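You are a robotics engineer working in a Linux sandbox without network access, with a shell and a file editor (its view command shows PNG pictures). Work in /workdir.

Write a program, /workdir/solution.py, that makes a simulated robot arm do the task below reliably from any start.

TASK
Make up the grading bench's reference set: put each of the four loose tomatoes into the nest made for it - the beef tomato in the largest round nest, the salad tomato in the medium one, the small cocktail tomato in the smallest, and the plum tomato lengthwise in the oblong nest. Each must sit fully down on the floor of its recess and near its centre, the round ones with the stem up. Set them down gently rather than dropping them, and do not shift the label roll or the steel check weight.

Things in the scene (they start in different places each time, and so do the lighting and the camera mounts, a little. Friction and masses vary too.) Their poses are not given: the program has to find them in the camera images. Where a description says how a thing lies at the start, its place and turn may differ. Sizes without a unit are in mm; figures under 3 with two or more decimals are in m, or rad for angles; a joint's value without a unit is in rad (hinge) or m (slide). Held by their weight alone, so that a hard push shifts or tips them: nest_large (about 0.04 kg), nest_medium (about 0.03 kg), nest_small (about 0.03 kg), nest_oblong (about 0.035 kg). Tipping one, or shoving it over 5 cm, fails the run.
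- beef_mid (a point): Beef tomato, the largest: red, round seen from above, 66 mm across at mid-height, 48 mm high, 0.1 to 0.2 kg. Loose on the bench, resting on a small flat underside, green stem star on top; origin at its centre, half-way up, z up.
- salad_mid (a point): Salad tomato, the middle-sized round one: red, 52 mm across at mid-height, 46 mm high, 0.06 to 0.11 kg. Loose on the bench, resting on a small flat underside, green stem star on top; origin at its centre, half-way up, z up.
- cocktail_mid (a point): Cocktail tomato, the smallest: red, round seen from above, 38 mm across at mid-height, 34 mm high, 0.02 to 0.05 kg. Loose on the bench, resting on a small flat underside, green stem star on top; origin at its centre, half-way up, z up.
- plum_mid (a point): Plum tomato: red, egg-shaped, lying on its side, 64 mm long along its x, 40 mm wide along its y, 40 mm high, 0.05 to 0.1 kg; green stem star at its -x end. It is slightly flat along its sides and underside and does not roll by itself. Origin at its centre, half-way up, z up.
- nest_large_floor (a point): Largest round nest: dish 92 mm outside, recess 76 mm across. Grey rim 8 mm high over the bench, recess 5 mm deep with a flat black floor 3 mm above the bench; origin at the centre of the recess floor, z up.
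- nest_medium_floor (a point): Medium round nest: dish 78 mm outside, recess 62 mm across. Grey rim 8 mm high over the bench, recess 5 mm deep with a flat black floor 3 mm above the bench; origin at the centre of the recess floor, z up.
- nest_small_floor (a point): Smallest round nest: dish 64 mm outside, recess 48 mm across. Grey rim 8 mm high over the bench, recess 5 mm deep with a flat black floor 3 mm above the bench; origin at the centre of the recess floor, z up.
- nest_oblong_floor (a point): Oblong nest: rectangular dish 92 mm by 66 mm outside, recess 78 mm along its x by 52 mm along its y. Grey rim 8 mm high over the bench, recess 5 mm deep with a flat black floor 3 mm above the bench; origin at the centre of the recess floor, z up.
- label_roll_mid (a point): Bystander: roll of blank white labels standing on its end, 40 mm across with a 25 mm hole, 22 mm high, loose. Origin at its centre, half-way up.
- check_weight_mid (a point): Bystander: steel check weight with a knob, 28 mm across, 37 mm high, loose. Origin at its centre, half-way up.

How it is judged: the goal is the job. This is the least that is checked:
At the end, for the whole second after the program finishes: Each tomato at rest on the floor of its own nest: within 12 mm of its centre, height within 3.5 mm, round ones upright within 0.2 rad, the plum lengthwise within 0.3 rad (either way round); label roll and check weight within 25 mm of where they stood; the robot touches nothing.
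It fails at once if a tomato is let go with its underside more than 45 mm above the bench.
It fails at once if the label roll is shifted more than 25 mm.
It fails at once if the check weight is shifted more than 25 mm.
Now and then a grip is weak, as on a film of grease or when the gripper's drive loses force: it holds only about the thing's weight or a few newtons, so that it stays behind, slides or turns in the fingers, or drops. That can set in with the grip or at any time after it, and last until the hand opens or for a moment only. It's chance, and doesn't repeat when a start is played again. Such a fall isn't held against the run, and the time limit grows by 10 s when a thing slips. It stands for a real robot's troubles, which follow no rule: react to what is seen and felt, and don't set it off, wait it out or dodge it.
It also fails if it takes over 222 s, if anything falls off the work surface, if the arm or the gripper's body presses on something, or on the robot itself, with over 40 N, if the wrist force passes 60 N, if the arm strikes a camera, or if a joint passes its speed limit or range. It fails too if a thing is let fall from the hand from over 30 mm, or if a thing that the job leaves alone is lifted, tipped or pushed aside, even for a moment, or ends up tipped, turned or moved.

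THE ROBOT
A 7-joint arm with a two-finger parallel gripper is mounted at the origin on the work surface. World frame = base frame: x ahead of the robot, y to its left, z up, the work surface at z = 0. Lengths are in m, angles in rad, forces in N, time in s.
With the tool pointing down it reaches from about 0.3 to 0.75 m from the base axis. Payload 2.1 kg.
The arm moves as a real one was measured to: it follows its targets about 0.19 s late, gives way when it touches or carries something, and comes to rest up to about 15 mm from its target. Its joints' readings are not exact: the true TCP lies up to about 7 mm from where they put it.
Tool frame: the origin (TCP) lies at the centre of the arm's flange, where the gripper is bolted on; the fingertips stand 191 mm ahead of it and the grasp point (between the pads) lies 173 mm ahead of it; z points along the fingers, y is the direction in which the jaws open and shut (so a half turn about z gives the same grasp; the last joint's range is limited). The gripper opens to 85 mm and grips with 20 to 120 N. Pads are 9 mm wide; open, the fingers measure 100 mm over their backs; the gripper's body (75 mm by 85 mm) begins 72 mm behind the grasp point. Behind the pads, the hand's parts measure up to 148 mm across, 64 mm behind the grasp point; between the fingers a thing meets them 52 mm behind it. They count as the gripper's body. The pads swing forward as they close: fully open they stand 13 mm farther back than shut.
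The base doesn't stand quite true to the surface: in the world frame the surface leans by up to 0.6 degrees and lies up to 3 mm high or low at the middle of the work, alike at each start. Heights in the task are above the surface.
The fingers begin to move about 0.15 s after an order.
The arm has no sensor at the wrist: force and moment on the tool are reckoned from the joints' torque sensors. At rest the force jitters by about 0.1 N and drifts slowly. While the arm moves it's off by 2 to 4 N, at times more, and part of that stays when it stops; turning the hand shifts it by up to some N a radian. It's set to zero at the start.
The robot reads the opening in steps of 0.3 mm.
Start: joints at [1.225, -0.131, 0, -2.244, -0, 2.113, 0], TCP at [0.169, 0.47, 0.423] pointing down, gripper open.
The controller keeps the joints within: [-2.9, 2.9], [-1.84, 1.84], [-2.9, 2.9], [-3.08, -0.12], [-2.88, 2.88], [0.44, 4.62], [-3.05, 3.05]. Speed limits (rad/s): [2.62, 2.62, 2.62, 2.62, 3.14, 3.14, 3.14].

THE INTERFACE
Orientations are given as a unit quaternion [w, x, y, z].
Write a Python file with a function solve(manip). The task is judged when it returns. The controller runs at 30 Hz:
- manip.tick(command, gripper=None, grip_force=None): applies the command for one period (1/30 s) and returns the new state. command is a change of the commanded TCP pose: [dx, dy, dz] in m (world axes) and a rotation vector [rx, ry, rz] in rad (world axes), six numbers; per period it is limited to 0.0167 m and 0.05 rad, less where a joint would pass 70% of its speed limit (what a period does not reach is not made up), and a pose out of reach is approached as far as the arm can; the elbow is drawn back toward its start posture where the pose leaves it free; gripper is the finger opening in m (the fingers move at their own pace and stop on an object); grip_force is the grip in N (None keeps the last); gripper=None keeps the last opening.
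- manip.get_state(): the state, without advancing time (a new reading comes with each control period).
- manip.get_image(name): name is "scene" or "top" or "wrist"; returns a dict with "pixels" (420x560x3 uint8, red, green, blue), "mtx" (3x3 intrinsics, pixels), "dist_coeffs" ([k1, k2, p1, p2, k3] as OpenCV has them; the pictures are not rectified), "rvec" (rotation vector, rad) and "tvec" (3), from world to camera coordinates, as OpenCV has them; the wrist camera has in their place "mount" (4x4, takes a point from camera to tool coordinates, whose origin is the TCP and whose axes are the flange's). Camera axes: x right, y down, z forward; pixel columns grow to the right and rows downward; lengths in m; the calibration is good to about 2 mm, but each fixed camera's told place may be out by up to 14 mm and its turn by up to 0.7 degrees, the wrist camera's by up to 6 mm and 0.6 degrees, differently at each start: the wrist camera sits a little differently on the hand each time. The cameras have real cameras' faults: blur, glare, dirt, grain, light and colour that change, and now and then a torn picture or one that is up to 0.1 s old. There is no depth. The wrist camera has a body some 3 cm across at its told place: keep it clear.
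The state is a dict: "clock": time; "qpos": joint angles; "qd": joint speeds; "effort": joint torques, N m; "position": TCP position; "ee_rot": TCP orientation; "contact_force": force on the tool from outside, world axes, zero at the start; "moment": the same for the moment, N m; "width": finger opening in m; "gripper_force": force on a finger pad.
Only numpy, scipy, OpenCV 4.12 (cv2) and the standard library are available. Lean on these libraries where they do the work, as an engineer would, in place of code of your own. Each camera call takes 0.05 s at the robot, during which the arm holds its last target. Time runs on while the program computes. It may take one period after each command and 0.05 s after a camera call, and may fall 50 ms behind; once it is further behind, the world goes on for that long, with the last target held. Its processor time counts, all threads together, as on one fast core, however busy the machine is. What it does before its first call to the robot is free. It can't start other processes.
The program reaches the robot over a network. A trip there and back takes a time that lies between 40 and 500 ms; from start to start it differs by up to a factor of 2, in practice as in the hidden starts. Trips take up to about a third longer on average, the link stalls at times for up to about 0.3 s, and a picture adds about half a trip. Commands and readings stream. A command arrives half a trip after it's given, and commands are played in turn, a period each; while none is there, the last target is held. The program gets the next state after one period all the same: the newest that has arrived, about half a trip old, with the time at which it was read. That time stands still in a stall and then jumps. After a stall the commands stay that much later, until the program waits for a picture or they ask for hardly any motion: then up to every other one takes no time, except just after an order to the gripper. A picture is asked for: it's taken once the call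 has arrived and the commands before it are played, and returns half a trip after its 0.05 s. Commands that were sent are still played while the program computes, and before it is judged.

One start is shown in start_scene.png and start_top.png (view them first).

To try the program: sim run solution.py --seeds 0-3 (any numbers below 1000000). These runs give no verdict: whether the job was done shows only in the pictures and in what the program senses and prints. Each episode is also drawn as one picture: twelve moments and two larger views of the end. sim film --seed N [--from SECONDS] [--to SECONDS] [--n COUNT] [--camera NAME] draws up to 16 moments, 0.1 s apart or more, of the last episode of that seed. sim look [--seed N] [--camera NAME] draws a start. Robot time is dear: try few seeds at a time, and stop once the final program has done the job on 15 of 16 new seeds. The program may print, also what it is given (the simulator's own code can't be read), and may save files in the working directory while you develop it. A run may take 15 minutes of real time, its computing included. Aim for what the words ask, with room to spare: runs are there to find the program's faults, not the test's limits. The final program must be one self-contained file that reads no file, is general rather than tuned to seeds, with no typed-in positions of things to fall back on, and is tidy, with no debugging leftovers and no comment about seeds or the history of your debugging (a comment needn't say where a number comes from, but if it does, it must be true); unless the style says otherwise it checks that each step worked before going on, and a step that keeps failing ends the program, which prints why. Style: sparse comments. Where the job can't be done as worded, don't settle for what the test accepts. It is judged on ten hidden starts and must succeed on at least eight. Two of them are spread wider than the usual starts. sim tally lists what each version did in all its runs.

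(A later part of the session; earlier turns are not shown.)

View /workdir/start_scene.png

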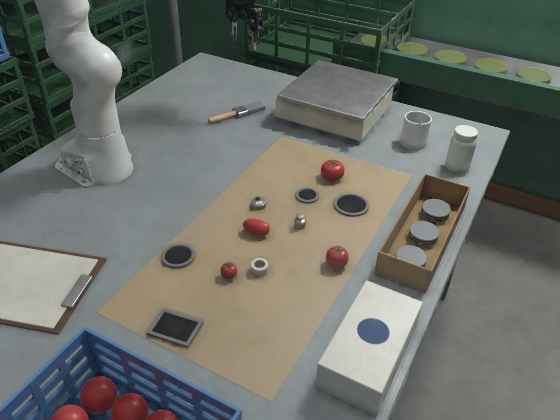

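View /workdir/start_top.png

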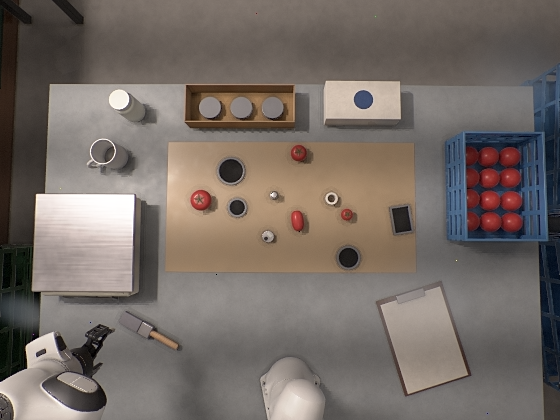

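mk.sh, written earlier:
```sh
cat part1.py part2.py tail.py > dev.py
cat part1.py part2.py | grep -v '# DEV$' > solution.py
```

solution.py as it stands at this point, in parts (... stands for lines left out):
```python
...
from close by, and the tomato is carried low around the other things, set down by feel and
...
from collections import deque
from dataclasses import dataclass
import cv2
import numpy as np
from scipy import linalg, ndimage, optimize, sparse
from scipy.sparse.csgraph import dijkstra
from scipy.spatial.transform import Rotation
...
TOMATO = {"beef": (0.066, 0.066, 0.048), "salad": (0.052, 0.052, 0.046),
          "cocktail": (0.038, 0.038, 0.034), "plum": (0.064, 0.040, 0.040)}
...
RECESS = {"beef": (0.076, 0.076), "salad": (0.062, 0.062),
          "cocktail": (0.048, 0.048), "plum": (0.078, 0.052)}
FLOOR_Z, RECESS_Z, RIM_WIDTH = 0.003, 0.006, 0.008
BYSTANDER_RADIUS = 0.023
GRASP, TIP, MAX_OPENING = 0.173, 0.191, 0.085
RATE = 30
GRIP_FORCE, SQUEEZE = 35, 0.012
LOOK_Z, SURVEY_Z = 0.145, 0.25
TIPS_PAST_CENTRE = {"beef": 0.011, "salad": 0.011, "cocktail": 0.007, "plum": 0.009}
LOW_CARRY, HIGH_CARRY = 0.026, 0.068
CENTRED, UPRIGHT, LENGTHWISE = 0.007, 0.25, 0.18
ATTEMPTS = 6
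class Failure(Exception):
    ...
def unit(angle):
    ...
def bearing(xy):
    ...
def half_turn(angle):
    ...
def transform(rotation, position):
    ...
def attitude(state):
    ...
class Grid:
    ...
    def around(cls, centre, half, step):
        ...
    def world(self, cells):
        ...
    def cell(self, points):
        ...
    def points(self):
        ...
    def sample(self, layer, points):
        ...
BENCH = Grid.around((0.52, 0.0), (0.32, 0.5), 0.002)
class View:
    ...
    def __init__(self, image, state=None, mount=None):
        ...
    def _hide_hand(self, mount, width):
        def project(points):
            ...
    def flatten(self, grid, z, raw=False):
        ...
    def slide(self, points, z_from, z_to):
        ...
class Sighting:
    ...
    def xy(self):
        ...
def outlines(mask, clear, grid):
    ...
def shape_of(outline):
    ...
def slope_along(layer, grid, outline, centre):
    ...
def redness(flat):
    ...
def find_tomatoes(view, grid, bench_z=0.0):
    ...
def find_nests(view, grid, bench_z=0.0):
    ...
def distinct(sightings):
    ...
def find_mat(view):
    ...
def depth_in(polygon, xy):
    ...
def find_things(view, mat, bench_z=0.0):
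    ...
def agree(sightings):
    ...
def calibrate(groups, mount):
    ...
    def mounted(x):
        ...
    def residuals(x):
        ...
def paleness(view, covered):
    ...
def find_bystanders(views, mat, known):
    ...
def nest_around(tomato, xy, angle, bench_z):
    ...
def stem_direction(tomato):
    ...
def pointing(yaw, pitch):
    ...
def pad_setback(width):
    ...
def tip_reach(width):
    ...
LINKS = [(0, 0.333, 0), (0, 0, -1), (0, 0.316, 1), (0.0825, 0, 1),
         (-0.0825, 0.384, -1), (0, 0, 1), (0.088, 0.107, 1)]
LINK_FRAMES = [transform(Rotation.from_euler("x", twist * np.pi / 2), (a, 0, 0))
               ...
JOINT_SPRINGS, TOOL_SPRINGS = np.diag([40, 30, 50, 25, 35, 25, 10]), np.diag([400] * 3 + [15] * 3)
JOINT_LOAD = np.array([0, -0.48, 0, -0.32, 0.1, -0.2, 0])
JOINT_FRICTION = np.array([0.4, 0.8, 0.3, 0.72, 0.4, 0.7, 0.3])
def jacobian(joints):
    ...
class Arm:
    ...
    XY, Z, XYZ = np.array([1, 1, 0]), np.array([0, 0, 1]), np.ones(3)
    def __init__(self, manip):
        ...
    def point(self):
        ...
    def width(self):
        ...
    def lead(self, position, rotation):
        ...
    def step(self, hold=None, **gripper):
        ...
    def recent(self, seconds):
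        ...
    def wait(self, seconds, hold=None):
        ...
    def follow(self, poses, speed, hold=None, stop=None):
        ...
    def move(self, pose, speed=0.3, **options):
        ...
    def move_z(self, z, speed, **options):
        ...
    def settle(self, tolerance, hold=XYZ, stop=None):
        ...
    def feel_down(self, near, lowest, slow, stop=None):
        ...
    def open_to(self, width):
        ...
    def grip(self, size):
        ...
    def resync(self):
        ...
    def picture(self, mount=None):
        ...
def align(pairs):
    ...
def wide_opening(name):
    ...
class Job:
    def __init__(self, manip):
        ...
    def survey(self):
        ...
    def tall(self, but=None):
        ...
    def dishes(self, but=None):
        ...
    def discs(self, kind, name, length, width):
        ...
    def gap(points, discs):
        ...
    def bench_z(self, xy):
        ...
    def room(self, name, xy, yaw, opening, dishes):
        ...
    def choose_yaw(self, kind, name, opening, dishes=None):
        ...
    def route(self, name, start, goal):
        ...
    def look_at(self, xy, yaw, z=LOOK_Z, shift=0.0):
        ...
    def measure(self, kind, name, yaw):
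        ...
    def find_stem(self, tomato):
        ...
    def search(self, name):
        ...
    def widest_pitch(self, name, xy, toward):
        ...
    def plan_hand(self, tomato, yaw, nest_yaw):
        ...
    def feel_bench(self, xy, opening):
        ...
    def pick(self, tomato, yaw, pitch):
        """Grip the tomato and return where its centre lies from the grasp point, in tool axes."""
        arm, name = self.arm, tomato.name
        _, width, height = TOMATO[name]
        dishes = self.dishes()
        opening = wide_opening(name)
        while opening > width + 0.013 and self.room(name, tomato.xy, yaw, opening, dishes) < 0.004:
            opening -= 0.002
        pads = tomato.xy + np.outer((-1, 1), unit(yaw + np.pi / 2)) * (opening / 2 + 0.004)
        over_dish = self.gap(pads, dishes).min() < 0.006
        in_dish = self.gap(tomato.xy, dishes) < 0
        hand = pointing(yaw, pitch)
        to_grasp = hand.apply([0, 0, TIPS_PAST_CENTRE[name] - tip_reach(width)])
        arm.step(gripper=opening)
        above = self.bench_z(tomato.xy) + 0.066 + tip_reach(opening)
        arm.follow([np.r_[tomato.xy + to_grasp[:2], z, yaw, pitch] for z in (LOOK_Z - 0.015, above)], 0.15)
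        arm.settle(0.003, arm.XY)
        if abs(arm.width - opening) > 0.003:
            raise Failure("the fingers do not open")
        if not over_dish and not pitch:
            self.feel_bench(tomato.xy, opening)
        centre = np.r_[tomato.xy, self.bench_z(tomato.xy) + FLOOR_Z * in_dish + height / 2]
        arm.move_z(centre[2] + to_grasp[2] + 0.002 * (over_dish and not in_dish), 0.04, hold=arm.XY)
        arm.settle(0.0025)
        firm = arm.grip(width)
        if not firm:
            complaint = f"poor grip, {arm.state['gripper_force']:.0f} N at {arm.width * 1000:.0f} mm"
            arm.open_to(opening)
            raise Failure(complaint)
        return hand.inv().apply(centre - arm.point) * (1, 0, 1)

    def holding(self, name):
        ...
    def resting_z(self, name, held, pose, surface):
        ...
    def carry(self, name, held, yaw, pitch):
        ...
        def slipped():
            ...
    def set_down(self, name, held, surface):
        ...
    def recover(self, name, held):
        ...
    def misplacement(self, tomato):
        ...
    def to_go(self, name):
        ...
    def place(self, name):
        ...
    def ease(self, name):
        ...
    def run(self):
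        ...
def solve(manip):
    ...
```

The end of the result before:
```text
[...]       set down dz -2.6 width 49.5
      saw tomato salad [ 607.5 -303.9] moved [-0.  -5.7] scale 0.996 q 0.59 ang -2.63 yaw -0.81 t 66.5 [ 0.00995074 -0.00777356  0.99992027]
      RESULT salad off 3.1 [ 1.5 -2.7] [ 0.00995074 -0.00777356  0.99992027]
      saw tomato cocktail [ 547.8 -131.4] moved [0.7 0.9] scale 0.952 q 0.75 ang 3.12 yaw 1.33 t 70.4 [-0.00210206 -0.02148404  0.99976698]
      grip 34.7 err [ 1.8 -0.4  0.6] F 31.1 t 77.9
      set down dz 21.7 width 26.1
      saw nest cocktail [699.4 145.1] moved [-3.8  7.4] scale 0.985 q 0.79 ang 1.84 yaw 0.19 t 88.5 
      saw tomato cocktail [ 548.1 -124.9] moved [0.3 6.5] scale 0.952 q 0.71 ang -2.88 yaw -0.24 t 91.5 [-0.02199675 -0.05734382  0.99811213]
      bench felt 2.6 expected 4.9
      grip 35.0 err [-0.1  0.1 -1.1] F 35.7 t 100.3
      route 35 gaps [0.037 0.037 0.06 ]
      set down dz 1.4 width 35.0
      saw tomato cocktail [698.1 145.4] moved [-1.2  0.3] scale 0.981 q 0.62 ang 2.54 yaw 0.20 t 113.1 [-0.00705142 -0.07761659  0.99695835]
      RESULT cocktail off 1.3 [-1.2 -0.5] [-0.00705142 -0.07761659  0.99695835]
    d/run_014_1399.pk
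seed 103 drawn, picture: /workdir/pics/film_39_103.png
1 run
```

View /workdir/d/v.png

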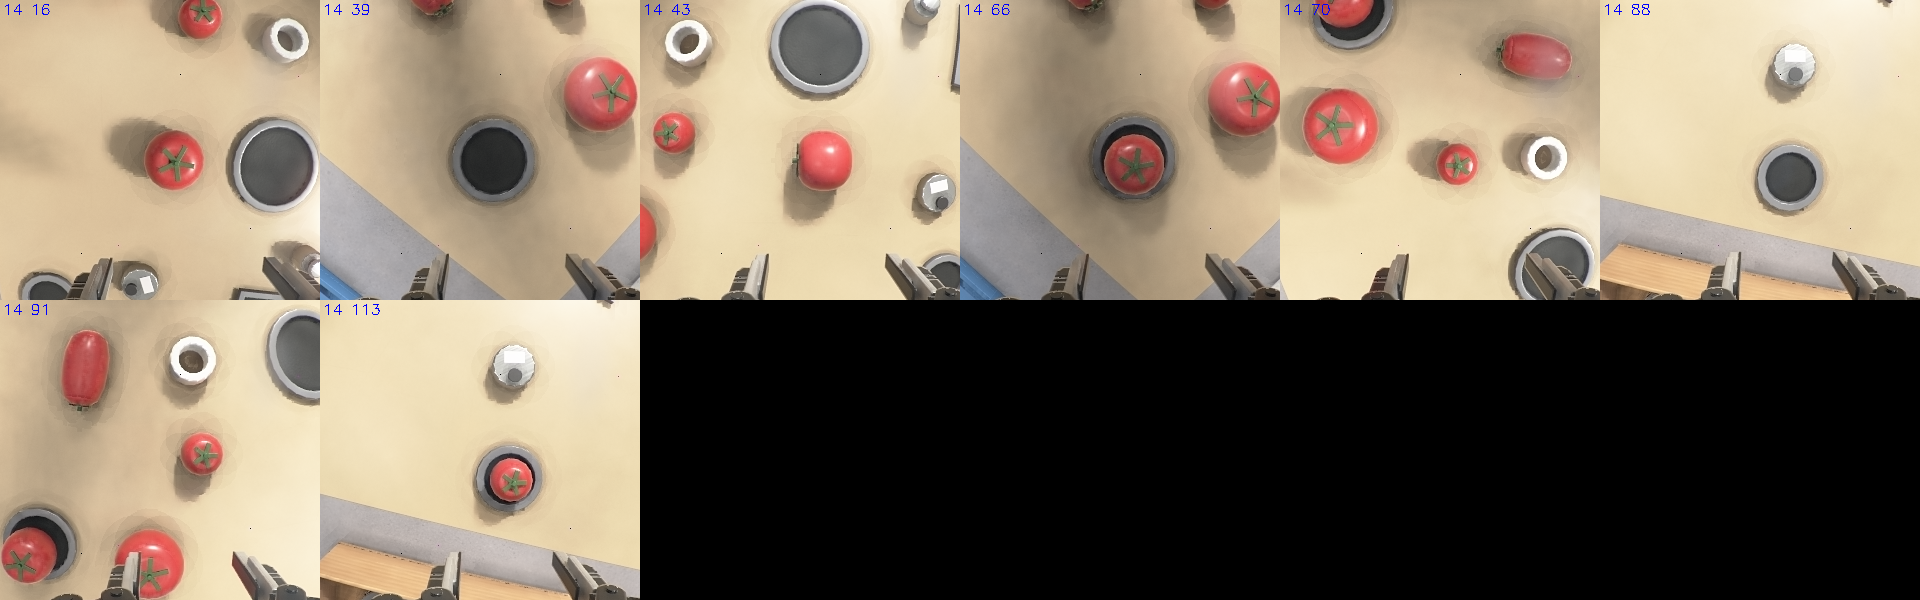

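```bash
cd /workdir; sed -i 's|TIPS_PAST_CENTRE\[name\] - tip_reach(width)|TIPS_PAST_CENTRE[name] / np.cos(pitch) - tip_reach(width)|' part2.py; sh mk.sh; awk 'length>120{print FILENAME": "FNR}' solution.py; grep -n -e DEV -e DBG solution.py; sed -n '/^def stem_direction/,$p' solution.py
```

```text
solution.py: 963
def stem_direction(tomato):
    """Unit vector from a round tomato's centre to its stem, or None if no stem shows."""
    width, _, height = TOMATO[tomato.name]
    grid = Grid.around(tomato.xy, width + 0.02, 0.0005)
    flat, _ = tomato.view.flatten(grid, tomato.point[2], raw=True)
    red, green, blue = cv2.split(np.log(cv2.GaussianBlur(flat, (0, 0), 1.5) + 20))
    body = cv2.fillConvexPoly(np.zeros(red.shape, np.uint8), np.int32(grid.cell(tomato.outline)), 1)
    within = cv2.erode(body, np.ones((7, 7))) > 0
    around = cv2.distanceTransform(1 - body, cv2.DIST_L2, 3) * grid.step
    cool, leafy = green - red, green - blue
    on_top = within & (cool > 0.35 * np.median(cool[within])) & (leafy > 0.08)
    on_edge = (around < 0.006) & (cool + leafy > max(np.median((cool + leafy)[around > 0.015]), 0.1) + 0.07)
    leaf = on_top | on_edge
    parts, count = ndimage.label(cv2.dilate(np.uint8(leaf), np.ones((7, 7))))
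    if count == 0:
        return None
    leaf &= parts == np.argmax(np.bincount(parts[leaf]))
    if leaf.sum() * grid.step ** 2 < 2e-6:
        return None
    eye = tomato.view.pose[:3, 3]
    sight = np.r_[grid.world(np.argwhere(leaf).mean(0)[::-1]), tomato.point[2]] - eye
    sight /= np.linalg.norm(sight)
    nearest = eye + sight * ((tomato.point - eye) @ sight) - tomato.point
    stem = nearest - sight * np.sqrt(max((height / 2 + 0.001) ** 2 - nearest @ nearest, 0))
    return stem / np.linalg.norm(stem)


# ---------------------------------------------------------------- arm

def pointing(yaw, pitch):
    return Rotation.from_euler("xyz", [np.pi, pitch, yaw])


def pad_setback(width):
    """How far the pads stand back from their shut position."""
    return 0.0572 - np.sqrt(0.0575 ** 2 - (width / 2 - 0.0055) ** 2)


def tip_reach(width):
    """From the grasp point to the fingertips."""
    return TIP - GRASP - pad_setback(width)


# Modified Denavit-Hartenberg rows: length, offset, twist in quarter turns.
LINKS = [(0, 0.333, 0), (0, 0, -1), (0, 0.316, 1), (0.0825, 0, 1),
         (-0.0825, 0.384, -1), (0, 0, 1), (0.088, 0.107, 1)]
LINK_FRAMES = [transform(Rotation.from_euler("x", twist * np.pi / 2), (a, 0, 0))
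               @ transform(Rotation.identity(), (0, 0, d)) for a, d, twist in LINKS]
# An approximate model of why the arm rests short of its target: springs against load and friction.
JOINT_SPRINGS, TOOL_SPRINGS = np.diag([40, 30, 50, 25, 35, 25, 10]), np.diag([400] * 3 + [15] * 3)
JOINT_LOAD = np.array([0, -0.48, 0, -0.32, 0.1, -0.2, 0])
JOINT_FRICTION = np.array([0.4, 0.8, 0.3, 0.72, 0.4, 0.7, 0.3])


def jacobian(joints):
    frame, frames = np.eye(4), []
    for link, (c, s) in zip(LINK_FRAMES, unit(joints).T):
        frame = frame @ link @ np.array([[c, -s, 0, 0], [s, c, 0, 0], [0, 0, 1, 0], [0, 0, 0, 1]])
        frames.append(frame[:3])
    axes, origins = np.array(frames)[:, :, 2], np.array(frames)[:, :, 3]
    return np.hstack([np.cross(axes, origins[-1] - origins), axes]).T


class Arm:
    """Steers the grasp point. A pose is [x, y, z, yaw, pitch], pitch turning about the jaw axis."""
    XY, Z, XYZ = np.array([1, 1, 0]), np.array([0, 0, 1]), np.ones(3)

    def __init__(self, manip):
        self.manip = manip
        self.state = manip.get_state()
        self.sent_rotation, self.sent_position = attitude(self.state), np.array(self.state["position"])
        _, pitch, yaw = self.sent_rotation.as_euler("xyz")
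        self.pose = np.r_[self.point, yaw, pitch]
        self.trim = np.zeros(3)
        self.aimed = (self.sent_position, self.sent_rotation)
        self.heading, self.drag = np.zeros(7), np.zeros(7)
        self.sent = deque([self.point] * RATE, RATE)
        self.felt = deque(maxlen=2 * RATE)

    @property
    def point(self):
        return self.state["position"] + attitude(self.state).apply([0, 0, GRASP])

    @property
    def width(self):
        return self.state["width"]

    def lead(self, position, rotation):
        """How far to command the flange past its aim so that friction leaves it on its aim."""
        jac = jacobian(np.asarray(self.state["qpos"]))
        if self.aimed:
            twist = np.r_[position - self.aimed[0], (rotation * self.aimed[1].inv()).as_rotvec()]
            self.heading = np.clip(self.heading + np.linalg.pinv(jac, 0.02) @ twist / 0.002, -1, 1)
        self.aimed = (position, rotation)
        self.drag += 0.4 * (JOINT_LOAD + JOINT_FRICTION * self.heading - self.drag)
        return jac @ np.linalg.solve(JOINT_SPRINGS + jac.T @ TOOL_SPRINGS @ jac, self.drag)

    def step(self, hold=None, **gripper):
        """One period; along the axes in `hold`, trim out the arm's offset from its late commands."""
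        if hold is not None:
            offset = self.point - np.mean(list(self.sent)[3:15], axis=0)
            self.trim = np.clip(self.trim - 0.12 * hold * (offset + self.trim), -0.025, 0.025)
        rotation = pointing(*self.pose[3:])
        self.sent.append(self.pose[:3] + self.trim)
        position = self.sent[-1] - rotation.apply([0, 0, GRASP])
        lead = self.lead(position, rotation)
        shift = position + lead[:3] - self.sent_position
        turn = (Rotation.from_rotvec(lead[3:]) * rotation * self.sent_rotation.inv()).as_rotvec()
        shift *= 0.016 / max(np.linalg.norm(shift), 0.016)
        turn *= 0.049 / max(np.linalg.norm(turn), 0.049)
        self.sent_position = self.sent_position + shift
        self.sent_rotation = Rotation.from_rotvec(turn) * self.sent_rotation
        self.state = self.manip.tick(np.r_[shift, turn], **gripper)
        if not self.felt or self.state["clock"] > self.felt[-1][0]:
            self.felt.append((self.state["clock"], self.state["contact_force"][2], self.width, *self.point))

    def recent(self, seconds):
        """Rows of clock, upward force, opening and grasp point that span the last seconds."""
        rows = np.array(self.felt)
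        return rows[max(np.searchsorted(rows[:, 0], rows[-1, 0] - seconds, "right") - 1, 0):]

    def wait(self, seconds, hold=None):
        for _ in range(round(seconds * RATE)):
            self.step(hold)

    def follow(self, poses, speed, hold=None, stop=None):
        """Move smoothly through the poses; False if `stop` cut the move short."""
        poses = np.vstack([self.pose, poses])
        legs = np.diff(poses, axis=0)
        times = np.r_[0, np.cumsum(np.maximum.reduce([
            np.linalg.norm(legs[:, :3], axis=1) / speed, np.abs(legs[:, 3]) / 1.3,
            np.abs(legs[:, 4]) / 0.6, np.full(len(legs), 1e-6)]))]
        ramp = np.hanning(round(RATE * min(0.3 + speed, 0.6)) + 2)[1:-1]
        pace = np.cumsum(np.convolve(np.ones(int(times[-1] * RATE) + 1), ramp))
        for t in pace / pace[-1] * times[-1]:
            self.pose = np.array([np.interp(t, times, column) for column in poses.T])
            self.step(hold)
            if stop and stop():
                return False
        return True

    def move(self, pose, speed=0.3, **options):
        return self.follow([pose], speed, **options)

    def move_z(self, z, speed, **options):
        return self.move(np.r_[self.pose[:2], z, self.pose[3:]], speed, **options)

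    def settle(self, tolerance, hold=XYZ, stop=None):
        """Trim until the grasp point rests within the tolerance, or a few seconds have passed."""
        for tick in range(round(3.5 * RATE)):
            if stop and stop():
                return False
            self.step(hold if tick >= 0.6 * RATE else None)
            if (tick >= 0.6 * RATE and np.linalg.norm(hold * (self.point - self.pose[:3])) < tolerance
                    and np.ptp(self.recent(0.15)[:, 3:], axis=0).max() < tolerance / 3):
                return True
        if np.linalg.norm(hold * (self.point - self.pose[:3])) > 0.006:
            raise Failure("the arm does not reach its target")
        return True

    def feel_down(self, near, lowest, slow, stop=None):
        """Descend, slowly from `near` on, until something bears the hand; False if nothing does."""
        free = self.recent(0.3)[:, 1].mean()
        speed, borne = 0.0, False
        while self.point[2] > lowest and not borne and not (stop and stop()):
            speed = min(speed + 0.005, np.clip(slow + 3 * (self.pose[2] - near), slow, 0.05))
            self.pose[2] -= speed / RATE
            self.step(self.XY if self.pose[2] > near else None)
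            rows = self.recent(0.1)
            push = rows[-2:, 1].min() - free
            still = np.ptp(rows[:, 5]) < 0.0003
            if not still and push < 2:
                free += 0.05 * (rows[-1, 1] - free)
            stalled = (self.pose[2] < min(near - 0.025, self.point[2] - 0.02)
                       and np.ptp(self.recent(0.6)[:, 5]) < 0.0006)
            borne = push > 12 or stalled or (still and push > (2.5 if self.point[2] < near + 0.002 else 5))
        self.pose[2], self.aimed = self.point[2], None
        self.step()
        return borne

    def open_to(self, width):
        self.step(gripper=width)
        for _ in range(2 * RATE):
            if abs(self.width - width) < 0.002:
                return
            self.step()
        raise Failure("the fingers do not open")

    def grip(self, size):
        """Close the fingers on a thing of this size; True if they hold it firmly."""
        before = self.width
        self.step(gripper=size - SQUEEZE, grip_force=GRIP_FORCE)
        for _ in range(round(2.5 * RATE)):
            self.step()
            if self.width < before - 0.002 and np.ptp(self.recent(0.25)[:, 2]) < 0.0005:
                break
        return -0.008 < self.width - size < 0.004 and self.state["gripper_force"] > GRIP_FORCE / 2

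    def resync(self):
        """If the resting arm is far from its pose, commands were cut short: go on from where it is."""
        turn = attitude(self.state) * pointing(*self.pose[3:]).inv()
        if np.linalg.norm(self.point - self.pose[:3]) > 0.02 or turn.magnitude() > 0.07:
            self.sent_position, self.sent_rotation = np.array(self.state["position"]), attitude(self.state)
            self.pose[:3], self.aimed = self.point, None

    def picture(self, mount=None):
        """A wrist view, once the arm has come to rest."""
        self.wait(0.6)
        image = self.manip.get_image("wrist")
        self.step()
        self.resync()
        return View(image, self.state, mount), image


# ---------------------------------------------------------------- job

def align(pairs):
    """The level shift and turn that best takes each pair's first point to its second."""
    fix = np.eye(4)
    if pairs:
        seen, true = np.swapaxes(pairs, 0, 1)
        if len(pairs) >= 3:
            fix[:2, :2] = linalg.orthogonal_procrustes(seen - seen.mean(0), true - true.mean(0))[0].T
        if np.linalg.det(fix) < 0:
            fix = np.eye(4)
        fix[:2, 3] = true.mean(0) - fix[:2, :2] @ seen.mean(0)
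    return fix


def wide_opening(name):
    return min(TOMATO[name][1] + 0.022, MAX_OPENING)


class Job:
    def __init__(self, manip):
        self.manip = manip
        self.arm = Arm(manip)
        self.touches = []
        self.things, self.bystanders = {}, []
        self.mat = self.mount = self.seen_z = None

    # -- the map

    def survey(self):
        """Map the bench and calibrate the wrist camera."""
        arm = self.arm
        top = View(self.manip.get_image("top"))
        self.mat = find_mat(top)
        from_top = find_things(top, self.mat)
        spot = self.mat.mean(0)
        if from_top:
            spot = min((spot + (0, dy) for dy in np.linspace(-0.12, 0.12, 9)),
                       key=lambda p: np.sort([np.linalg.norm(s.xy - p) for s in from_top])[:4].sum())
        stations = [(spot, 1.45), (spot, 0.0), (spot, -1.45)]
        stations += [(self.mat.mean(0) + (0.05, dy), 0.0) for dy in (-0.2, 0.2)]
        views, from_wrist = [], []
        for xy, yaw in stations:
            arm.move(np.r_[xy, SURVEY_Z, yaw, 0])
            view, image = arm.picture()
            views.append(view)
            from_wrist += find_things(view, self.mat)
            things = agree(from_wrist + from_top)
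            groups = {key: [s for s in group if s.view is not top] for key, group in things.items()}
            groups = {key: group for key, group in groups.items() if group}
            if len(views) >= 3 and len(things) == 8 and sum(len(g) > 1 for g in groups.values()) >= 2:
                break
        else:
            raise Failure(f"too little was recognised: {sorted(things)}")

        self.mount, self.seen_z, places = calibrate(list(groups.values()), np.asarray(image["mount"]))
        places = dict(zip(groups, places))
        for view in views:
            view.pose = view.tool @ self.mount
            view.pose[2, 3] -= self.seen_z
        fix = align([(s.xy, places[key]) for key in places for s in things[key] if s.view is top])
        top.pose = fix @ top.pose
        self.mat = self.mat @ fix[:2, :2].T + fix[:2, 3]
        self.things = {key: (places.get(key, fix[:2, :2] @ group[0].xy + fix[:2, 3]), group[-1].angle)
                       for key, group in things.items()}
        self.bystanders = find_bystanders(views + [top], self.mat, self.tall() + self.dishes())

    def tall(self, but=None):
        """Discs around the things that a low hand could hit."""
        return ([(xy, BYSTANDER_RADIUS) for xy in self.bystanders]
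                + [disc for name in TOMATO if name != but
                   for disc in self.discs("tomato", name, *TOMATO[name][:2])])

    def dishes(self, but=None):
        return [disc for name in RECESS if name != but
                for disc in self.discs("nest", name, *np.add(RECESS[name], 2 * RIM_WIDTH))]

    def discs(self, kind, name, length, width):
        xy, angle = self.things[kind, name]
        if length == width:
            return [(xy, width / 2)]
        radius = width * (0.62 if kind == "nest" else 0.52)
        return [(xy + k * (length - width) * unit(angle), radius) for k in (-0.6, 0, 0.6)]

    @staticmethod
    def gap(points, discs):
        return np.min([np.linalg.norm(points - xy, axis=-1) - radius for xy, radius in discs], axis=0)

    def bench_z(self, xy):
        """Height of the bench, from the places where it has been felt."""
        if not self.touches:
            return self.seen_z
        touches = np.array(self.touches)
        return np.average(touches[:, 2], weights=1 / (np.sum((touches[:, :2] - xy) ** 2, axis=1) + 0.0001))

    # -- planning

    def room(self, name, xy, yaw, opening, dishes):
        """Least free space around the fingers; beyond the mat there may be tall clutter."""
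        jaw = np.outer((-1, 1), unit(yaw + np.pi / 2))
        pads, knuckles = xy + jaw * (opening / 2 + 0.004), xy + jaw * (opening / 2 + 0.012)
        room = min(self.gap(knuckles, self.tall(name)).min() - 0.01,
                   min(depth_in(self.mat, p) for p in xy + jaw * 0.075) + 0.055)
        return min(room, self.gap(pads, dishes).min() + 0.002) if dishes else room

    def choose_yaw(self, kind, name, opening, dishes=None):
        xy, angle = self.things[kind, name]
        ahead = bearing(xy)
        if name == "plum":
            return ahead + half_turn(angle - ahead)
        return max(ahead + np.linspace(-np.pi / 2, np.pi / 2, 37),
                   key=lambda yaw: min(self.room(name, xy, yaw, opening, dishes), 0.03) - 0.004 * abs(yaw - ahead))

    def route(self, name, start, goal):
        """A path that keeps the tomato away from other things, and whether it is clear near the bench."""
        grid = Grid.around(self.mat.mean(0), np.ptp(self.mat, axis=0) / 2 + 0.08, 0.008)
        points = grid.points()
        radius = TOMATO[name][0] / 2 + 0.003
        tall, dishes = self.tall(name), self.dishes(name)
        off_mat = np.max(np.abs(points - self.mat.mean(0)) - np.ptp(self.mat, axis=0) / 2, axis=2)
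        cost = (1 + 40 * np.clip(1 - (self.gap(points, tall) - radius) / 0.04, 0, None) ** 3
                + 3 * np.clip(1 - self.gap(points, dishes) / radius, 0, 1)
                + 40 * np.clip((off_mat + 0.045) / 0.06, 0, None) ** 2
                + 40 * (np.abs(np.linalg.norm(points, axis=2) - 0.53) > 0.21)).ravel()
        nodes = np.arange(cost.size).reshape(points.shape[:2])
        links = [(nodes[:, :-1], nodes[:, 1:]), (nodes[:-1], nodes[1:]),
                 (nodes[:-1, :-1], nodes[1:, 1:]), (nodes[:-1, 1:], nodes[1:, :-1])]
        a, b = (np.concatenate([link[i].ravel() for link in links]) for i in (0, 1))
        points = points.reshape(-1, 2)
        weights = (cost[a] + cost[b]) * np.linalg.norm(points[a] - points[b], axis=1)
        first, last = (np.argmin(np.linalg.norm(points - p, axis=1)) for p in (start, goal))
        graph = sparse.csr_matrix((weights, (a, b)), shape=(cost.size, cost.size))
        onward = dijkstra(graph, directed=False, indices=last, return_predecessors=True)[1]
        chain = [first]
        while chain[-1] != last:
            chain.append(onward[chain[-1]])
        path = np.pad(np.vstack([start, points[chain[1:-1]], goal]), ((8, 8), (0, 0)), "reflect", reflect_type="odd")
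        path = ndimage.gaussian_filter1d(path, 2, axis=0)[8:-8]
        gaps = self.gap(path, tall) - radius
        return path, gaps.min() > max(min(0.015, gaps[0] - 0.002, gaps[-1] - 0.002), 0.006)

    # -- looking

    def look_at(self, xy, yaw, z=LOOK_Z, shift=0.0):
        """A wrist view with the camera about over xy."""
        arm = self.arm
        spot = xy + 0.05 * unit(yaw) + shift * unit(yaw + np.pi / 2)
        spot *= min(1, 0.75 / np.linalg.norm(spot))
        if arm.pose[2] < LOOK_Z - 0.01:
            arm.move_z(LOOK_Z - 0.005, 0.2)
        arm.trim = np.zeros(3)
        arm.move(np.r_[spot, z, yaw, 0])
        return arm.picture(self.mount)[0]

    def measure(self, kind, name, yaw):
        """A close sighting of a thing that is about where the map has it, or None."""
        find = find_tomatoes if kind == "tomato" else find_nests
        xy = self.things[kind, name][0]
        for shift in (0.0, 0.04, -0.04):
            view = self.look_at(xy, yaw, shift=shift)
            found = [s for s in find(view, Grid.around(xy, 0.1, 0.001), self.seen_z) if s.name == name]
            if found:
                best = min(found, key=lambda s: np.linalg.norm(s.xy - xy))
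                self.things[kind, name] = (best.xy, best.angle)
                if kind == "tomato" and name != "plum":
                    best.stem = self.find_stem(best)
                return best
        return None

    def find_stem(self, tomato):
        """Direction of the stem, looking from the sides if need be; straight down if it stays hidden."""
        stem = stem_direction(tomato)
        yaw = bearing(tomato.xy) + half_turn(tomato.angle - bearing(tomato.xy))
        for shift in (0.17, -0.17):
            spot = tomato.xy + 0.05 * unit(yaw) + shift * unit(yaw + np.pi / 2)
            if stem is None and depth_in(self.mat, spot) > -0.08 and np.linalg.norm(spot) > 0.3:
                view = self.look_at(tomato.xy, yaw, shift=shift)
                for aside in find_tomatoes(view, Grid.around(tomato.xy, 0.06, 0.001), self.seen_z):
                    if aside.name == tomato.name:
                        stem = stem_direction(aside)
        return np.array([0, 0, -1.0]) if stem is None else stem

    def search(self, name):
        """Find a tomato that has got away, and note what it has pushed on its way."""
        lost_at, middle = self.things["tomato", name][0], self.mat.mean(0)
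        for xy in (lost_at, middle, middle + (0, 0.22), middle - (0, 0.22)):
            view = self.look_at(xy, bearing(xy), SURVEY_Z)
            seen = agree(find_things(view, self.mat, self.seen_z))
            for key, (s,) in seen.items():
                if key == ("tomato", name) or (np.linalg.norm(s.xy - view.pose[:2, 3]) < 0.2
                                               and 0.007 < np.linalg.norm(s.xy - self.things[key][0]) < 0.08):
                    self.things[key] = (s.xy, s.angle)
            if ("tomato", name) in seen:
                return
        raise Failure(f"the {name} tomato is nowhere in sight")

    # -- handling

    def widest_pitch(self, name, xy, toward):
        """How far the hand can lean from xy in a direction, within reach and clear of things."""
        for pitch in (0.8, 0.6, 0.4, 0.2):
            body = xy + 0.11 * np.sin(pitch) * toward
            if (0.33 < np.linalg.norm(xy + 0.28 * np.sin(pitch) * toward) < 0.74 and depth_in(self.mat, body) > -0.03
                    and (pitch < 0.7 or self.gap(body, self.tall(name)) > 0.06)):
                return pitch
        return 0.0

    def plan_hand(self, tomato, yaw, nest_yaw):
        """Yaw and pitch for picking and for placing; a tilted tomato is righted between the two."""
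        name, nest = tomato.name, self.things["nest", tomato.name][0]
        if name == "plum":
            return (yaw + half_turn(tomato.angle - yaw), 0), (nest_yaw, 0)
        tilt, ahead = np.arccos(tomato.stem[2]), bearing(tomato.xy)
        leans = [bearing(tomato.stem)] if tilt < 3 else np.arange(12) * np.pi / 6
        leans = [lean for lean in leans if self.room(name, tomato.xy, lean, TOMATO[name][1] + 0.013, None) > 0]
        if tilt < UPRIGHT or not leans:
            return (yaw, 0), (nest_yaw, 0)
        first, lean = max((min(tilt / 2, self.widest_pitch(name, tomato.xy, unit(lean))), lean) for lean in leans)
        over = ahead + half_turn(lean - ahead)
        side = np.sign(np.cos(over - lean))
        yaws = bearing(nest) + np.linspace(-2.4, 2.4, 25)
        pitches = [min(tilt - first, self.widest_pitch(name, nest, -side * unit(y))) for y in yaws]
        best = np.argmax(pitches - 0.01 * np.abs(yaws - over))
        return (over, side * first), (yaws[best], -side * pitches[best])

    def feel_bench(self, xy, opening):
        """Lower the open fingers until they touch the bench, and note its height."""
        expected = self.bench_z(xy) + tip_reach(opening)
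        if not self.arm.feel_down(expected + (0.005 if self.touches else 0.009), expected - 0.02, 0.012):
            raise Failure("the bench was not felt")
        if self.arm.pose[2] > expected + 0.014:
            raise Failure("the fingers met something above the bench")
        self.touches.append(np.r_[xy, self.arm.pose[2] - tip_reach(opening)])

    def pick(self, tomato, yaw, pitch):
        """Grip the tomato and return where its centre lies from the grasp point, in tool axes."""
        arm, name = self.arm, tomato.name
        _, width, height = TOMATO[name]
        dishes = self.dishes()
        opening = wide_opening(name)
        while opening > width + 0.013 and self.room(name, tomato.xy, yaw, opening, dishes) < 0.004:
            opening -= 0.002
        pads = tomato.xy + np.outer((-1, 1), unit(yaw + np.pi / 2)) * (opening / 2 + 0.004)
        over_dish = self.gap(pads, dishes).min() < 0.006
        in_dish = self.gap(tomato.xy, dishes) < 0
        hand = pointing(yaw, pitch)
        to_grasp = hand.apply([0, 0, TIPS_PAST_CENTRE[name] / np.cos(pitch) - tip_reach(width)])
        arm.step(gripper=opening)
        above = self.bench_z(tomato.xy) + 0.066 + tip_reach(opening)
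        arm.follow([np.r_[tomato.xy + to_grasp[:2], z, yaw, pitch] for z in (LOOK_Z - 0.015, above)], 0.15)
        arm.settle(0.003, arm.XY)
        if abs(arm.width - opening) > 0.003:
            raise Failure("the fingers do not open")
        if not over_dish and not pitch:
            self.feel_bench(tomato.xy, opening)
        centre = np.r_[tomato.xy, self.bench_z(tomato.xy) + FLOOR_Z * in_dish + height / 2]
        arm.move_z(centre[2] + to_grasp[2] + 0.002 * (over_dish and not in_dish), 0.04, hold=arm.XY)
        arm.settle(0.0025)
        firm = arm.grip(width)
        if not firm:
            complaint = f"poor grip, {arm.state['gripper_force']:.0f} N at {arm.width * 1000:.0f} mm"
            arm.open_to(opening)
            raise Failure(complaint)
        return hand.inv().apply(centre - arm.point) * (1, 0, 1)

    def holding(self, name):
        return self.arm.width > TOMATO[name][1] - SQUEEZE + 0.0015

    def resting_z(self, name, held, pose, surface):
        """Height of the grasp point at which the held tomato rests on a surface."""
        return self.bench_z(pose[:2]) + surface + TOMATO[name][2] / 2 - pointing(*pose[3:]).apply(held)[2]

    def carry(self, name, held, yaw, pitch):
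        """Take the held tomato to above its nest; False if it slips."""
        arm = self.arm
        gripped = arm.width
        start = arm.pose.copy()
        goal = np.r_[self.things["nest", name][0] - pointing(yaw, pitch).apply(held)[:2], 0, yaw, pitch]
        path, low = self.route(name, start[:2], goal[:2])
        for pose in (start, goal):
            pose[2] = self.resting_z(name, held, pose, LOW_CARRY if low else HIGH_CARRY)
        poses = np.linspace(start, goal, len(path))
        poses[:, :2] = path

        def slipped():
            return arm.width < gripped - 0.003

        return (arm.move(start, 0.06, stop=slipped) and arm.settle(0.005, arm.Z, stop=slipped)
                and arm.follow(poses, 0.13, hold=arm.Z, stop=slipped) and arm.settle(0.003, arm.XY, stop=slipped))

    def set_down(self, name, held, surface):
        """Lower the held tomato until it is borne, and let go."""
        arm = self.arm
        level = self.resting_z(name, held, arm.pose, surface)
        arm.feel_down(level + 0.004, level - 0.009, 0.008, stop=lambda: not self.holding(name))
        arm.open_to(min(TOMATO[name][1] + 0.016, MAX_OPENING))

    def recover(self, name, held):
        """After a slip, put down what may still be in the fingers and find the tomato again."""
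        arm = self.arm
        self.things["tomato", name] = (arm.point[:2], self.things["tomato", name][1])
        print(f"{name}: slipped at {arm.state['clock']:.0f} s")
        arm.wait(0.9)
        if self.holding(name):
            if self.gap(arm.pose[:2], self.tall(name)) < TOMATO[name][0] / 2 + 0.003:
                self.carry(name, held, *arm.pose[3:])
            self.set_down(name, held, 0.0)
        self.search(name)

    def misplacement(self, tomato):
        """What is wrong with how the tomato lies in its nest, or None."""
        name = tomato.name
        xy, angle = self.things["nest", name]
        xy = nest_around(tomato, xy, angle, self.seen_z)
        self.things["nest", name] = (xy, angle)
        off = self.to_go(name)
        if off > CENTRED:
            return f"{off * 1000:.0f} mm off centre"
        if name == "plum":
            return "askew" if abs(half_turn(tomato.angle - angle)) > LENGTHWISE else None
        return "stem not up" if tomato.stem[2] < np.cos(UPRIGHT) else None

    def to_go(self, name):
        return np.linalg.norm(self.things["tomato", name][0] - self.things["nest", name][0])

    def place(self, name):
        opening = wide_opening(name)
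        if self.to_go(name) > 0.07 and not self.measure("nest", name, self.choose_yaw("nest", name, opening)):
            raise Failure(f"the nest for the {name} tomato is not where it was seen")
        for _ in range(ATTEMPTS):
            nest_yaw = self.choose_yaw("nest", name, opening)
            yaw = self.choose_yaw("tomato", name, opening, self.dishes())
            tomato = self.measure("tomato", name, yaw)
            if not tomato:
                self.search(name)
                continue
            if self.to_go(name) < 0.08 and not self.misplacement(tomato):
                return
            picking, placing = self.plan_hand(tomato, yaw, nest_yaw)
            try:
                held = self.pick(tomato, *picking)
            except Failure as failure:
                print(f"{name}: {failure}")
                continue
            if not self.carry(name, held, *placing):
                self.recover(name, held)
                continue
            self.set_down(name, held, FLOOR_Z)
            self.things["tomato", name] = self.things["nest", name]
            tomato = self.measure("tomato", name, nest_yaw)
            fault = self.misplacement(tomato) if tomato else "not seen in its nest"
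            if not fault:
                return
            print(f"{name}: {fault}")
        raise Failure(f"the {name} tomato is not in its nest after {ATTEMPTS} attempts")

    def ease(self, name):
        """Higher for a tomato that has room around it and whose nest is near the hand."""
        opening = wide_opening(name)
        yaw = self.choose_yaw("tomato", name, opening, self.dishes())
        room = self.room(name, self.things["tomato", name][0], yaw, opening, self.dishes())
        return min(room, 0.01) - 0.01 * np.linalg.norm(self.things["nest", name][0] - self.arm.pose[:2])

    def run(self):
        self.survey()
        while todo := [name for name in TOMATO if self.to_go(name) > CENTRED]:
            name = max(todo, key=self.ease)
            self.place(name)
            print(f"{name}: in its nest at {self.arm.state['clock']:.0f} s, {self.to_go(name) * 1000:.1f} mm off centre")


def solve(manip):
    try:
        Job(manip).run()
    except Failure as failure:
        print(f"Stopped: {failure}")
```

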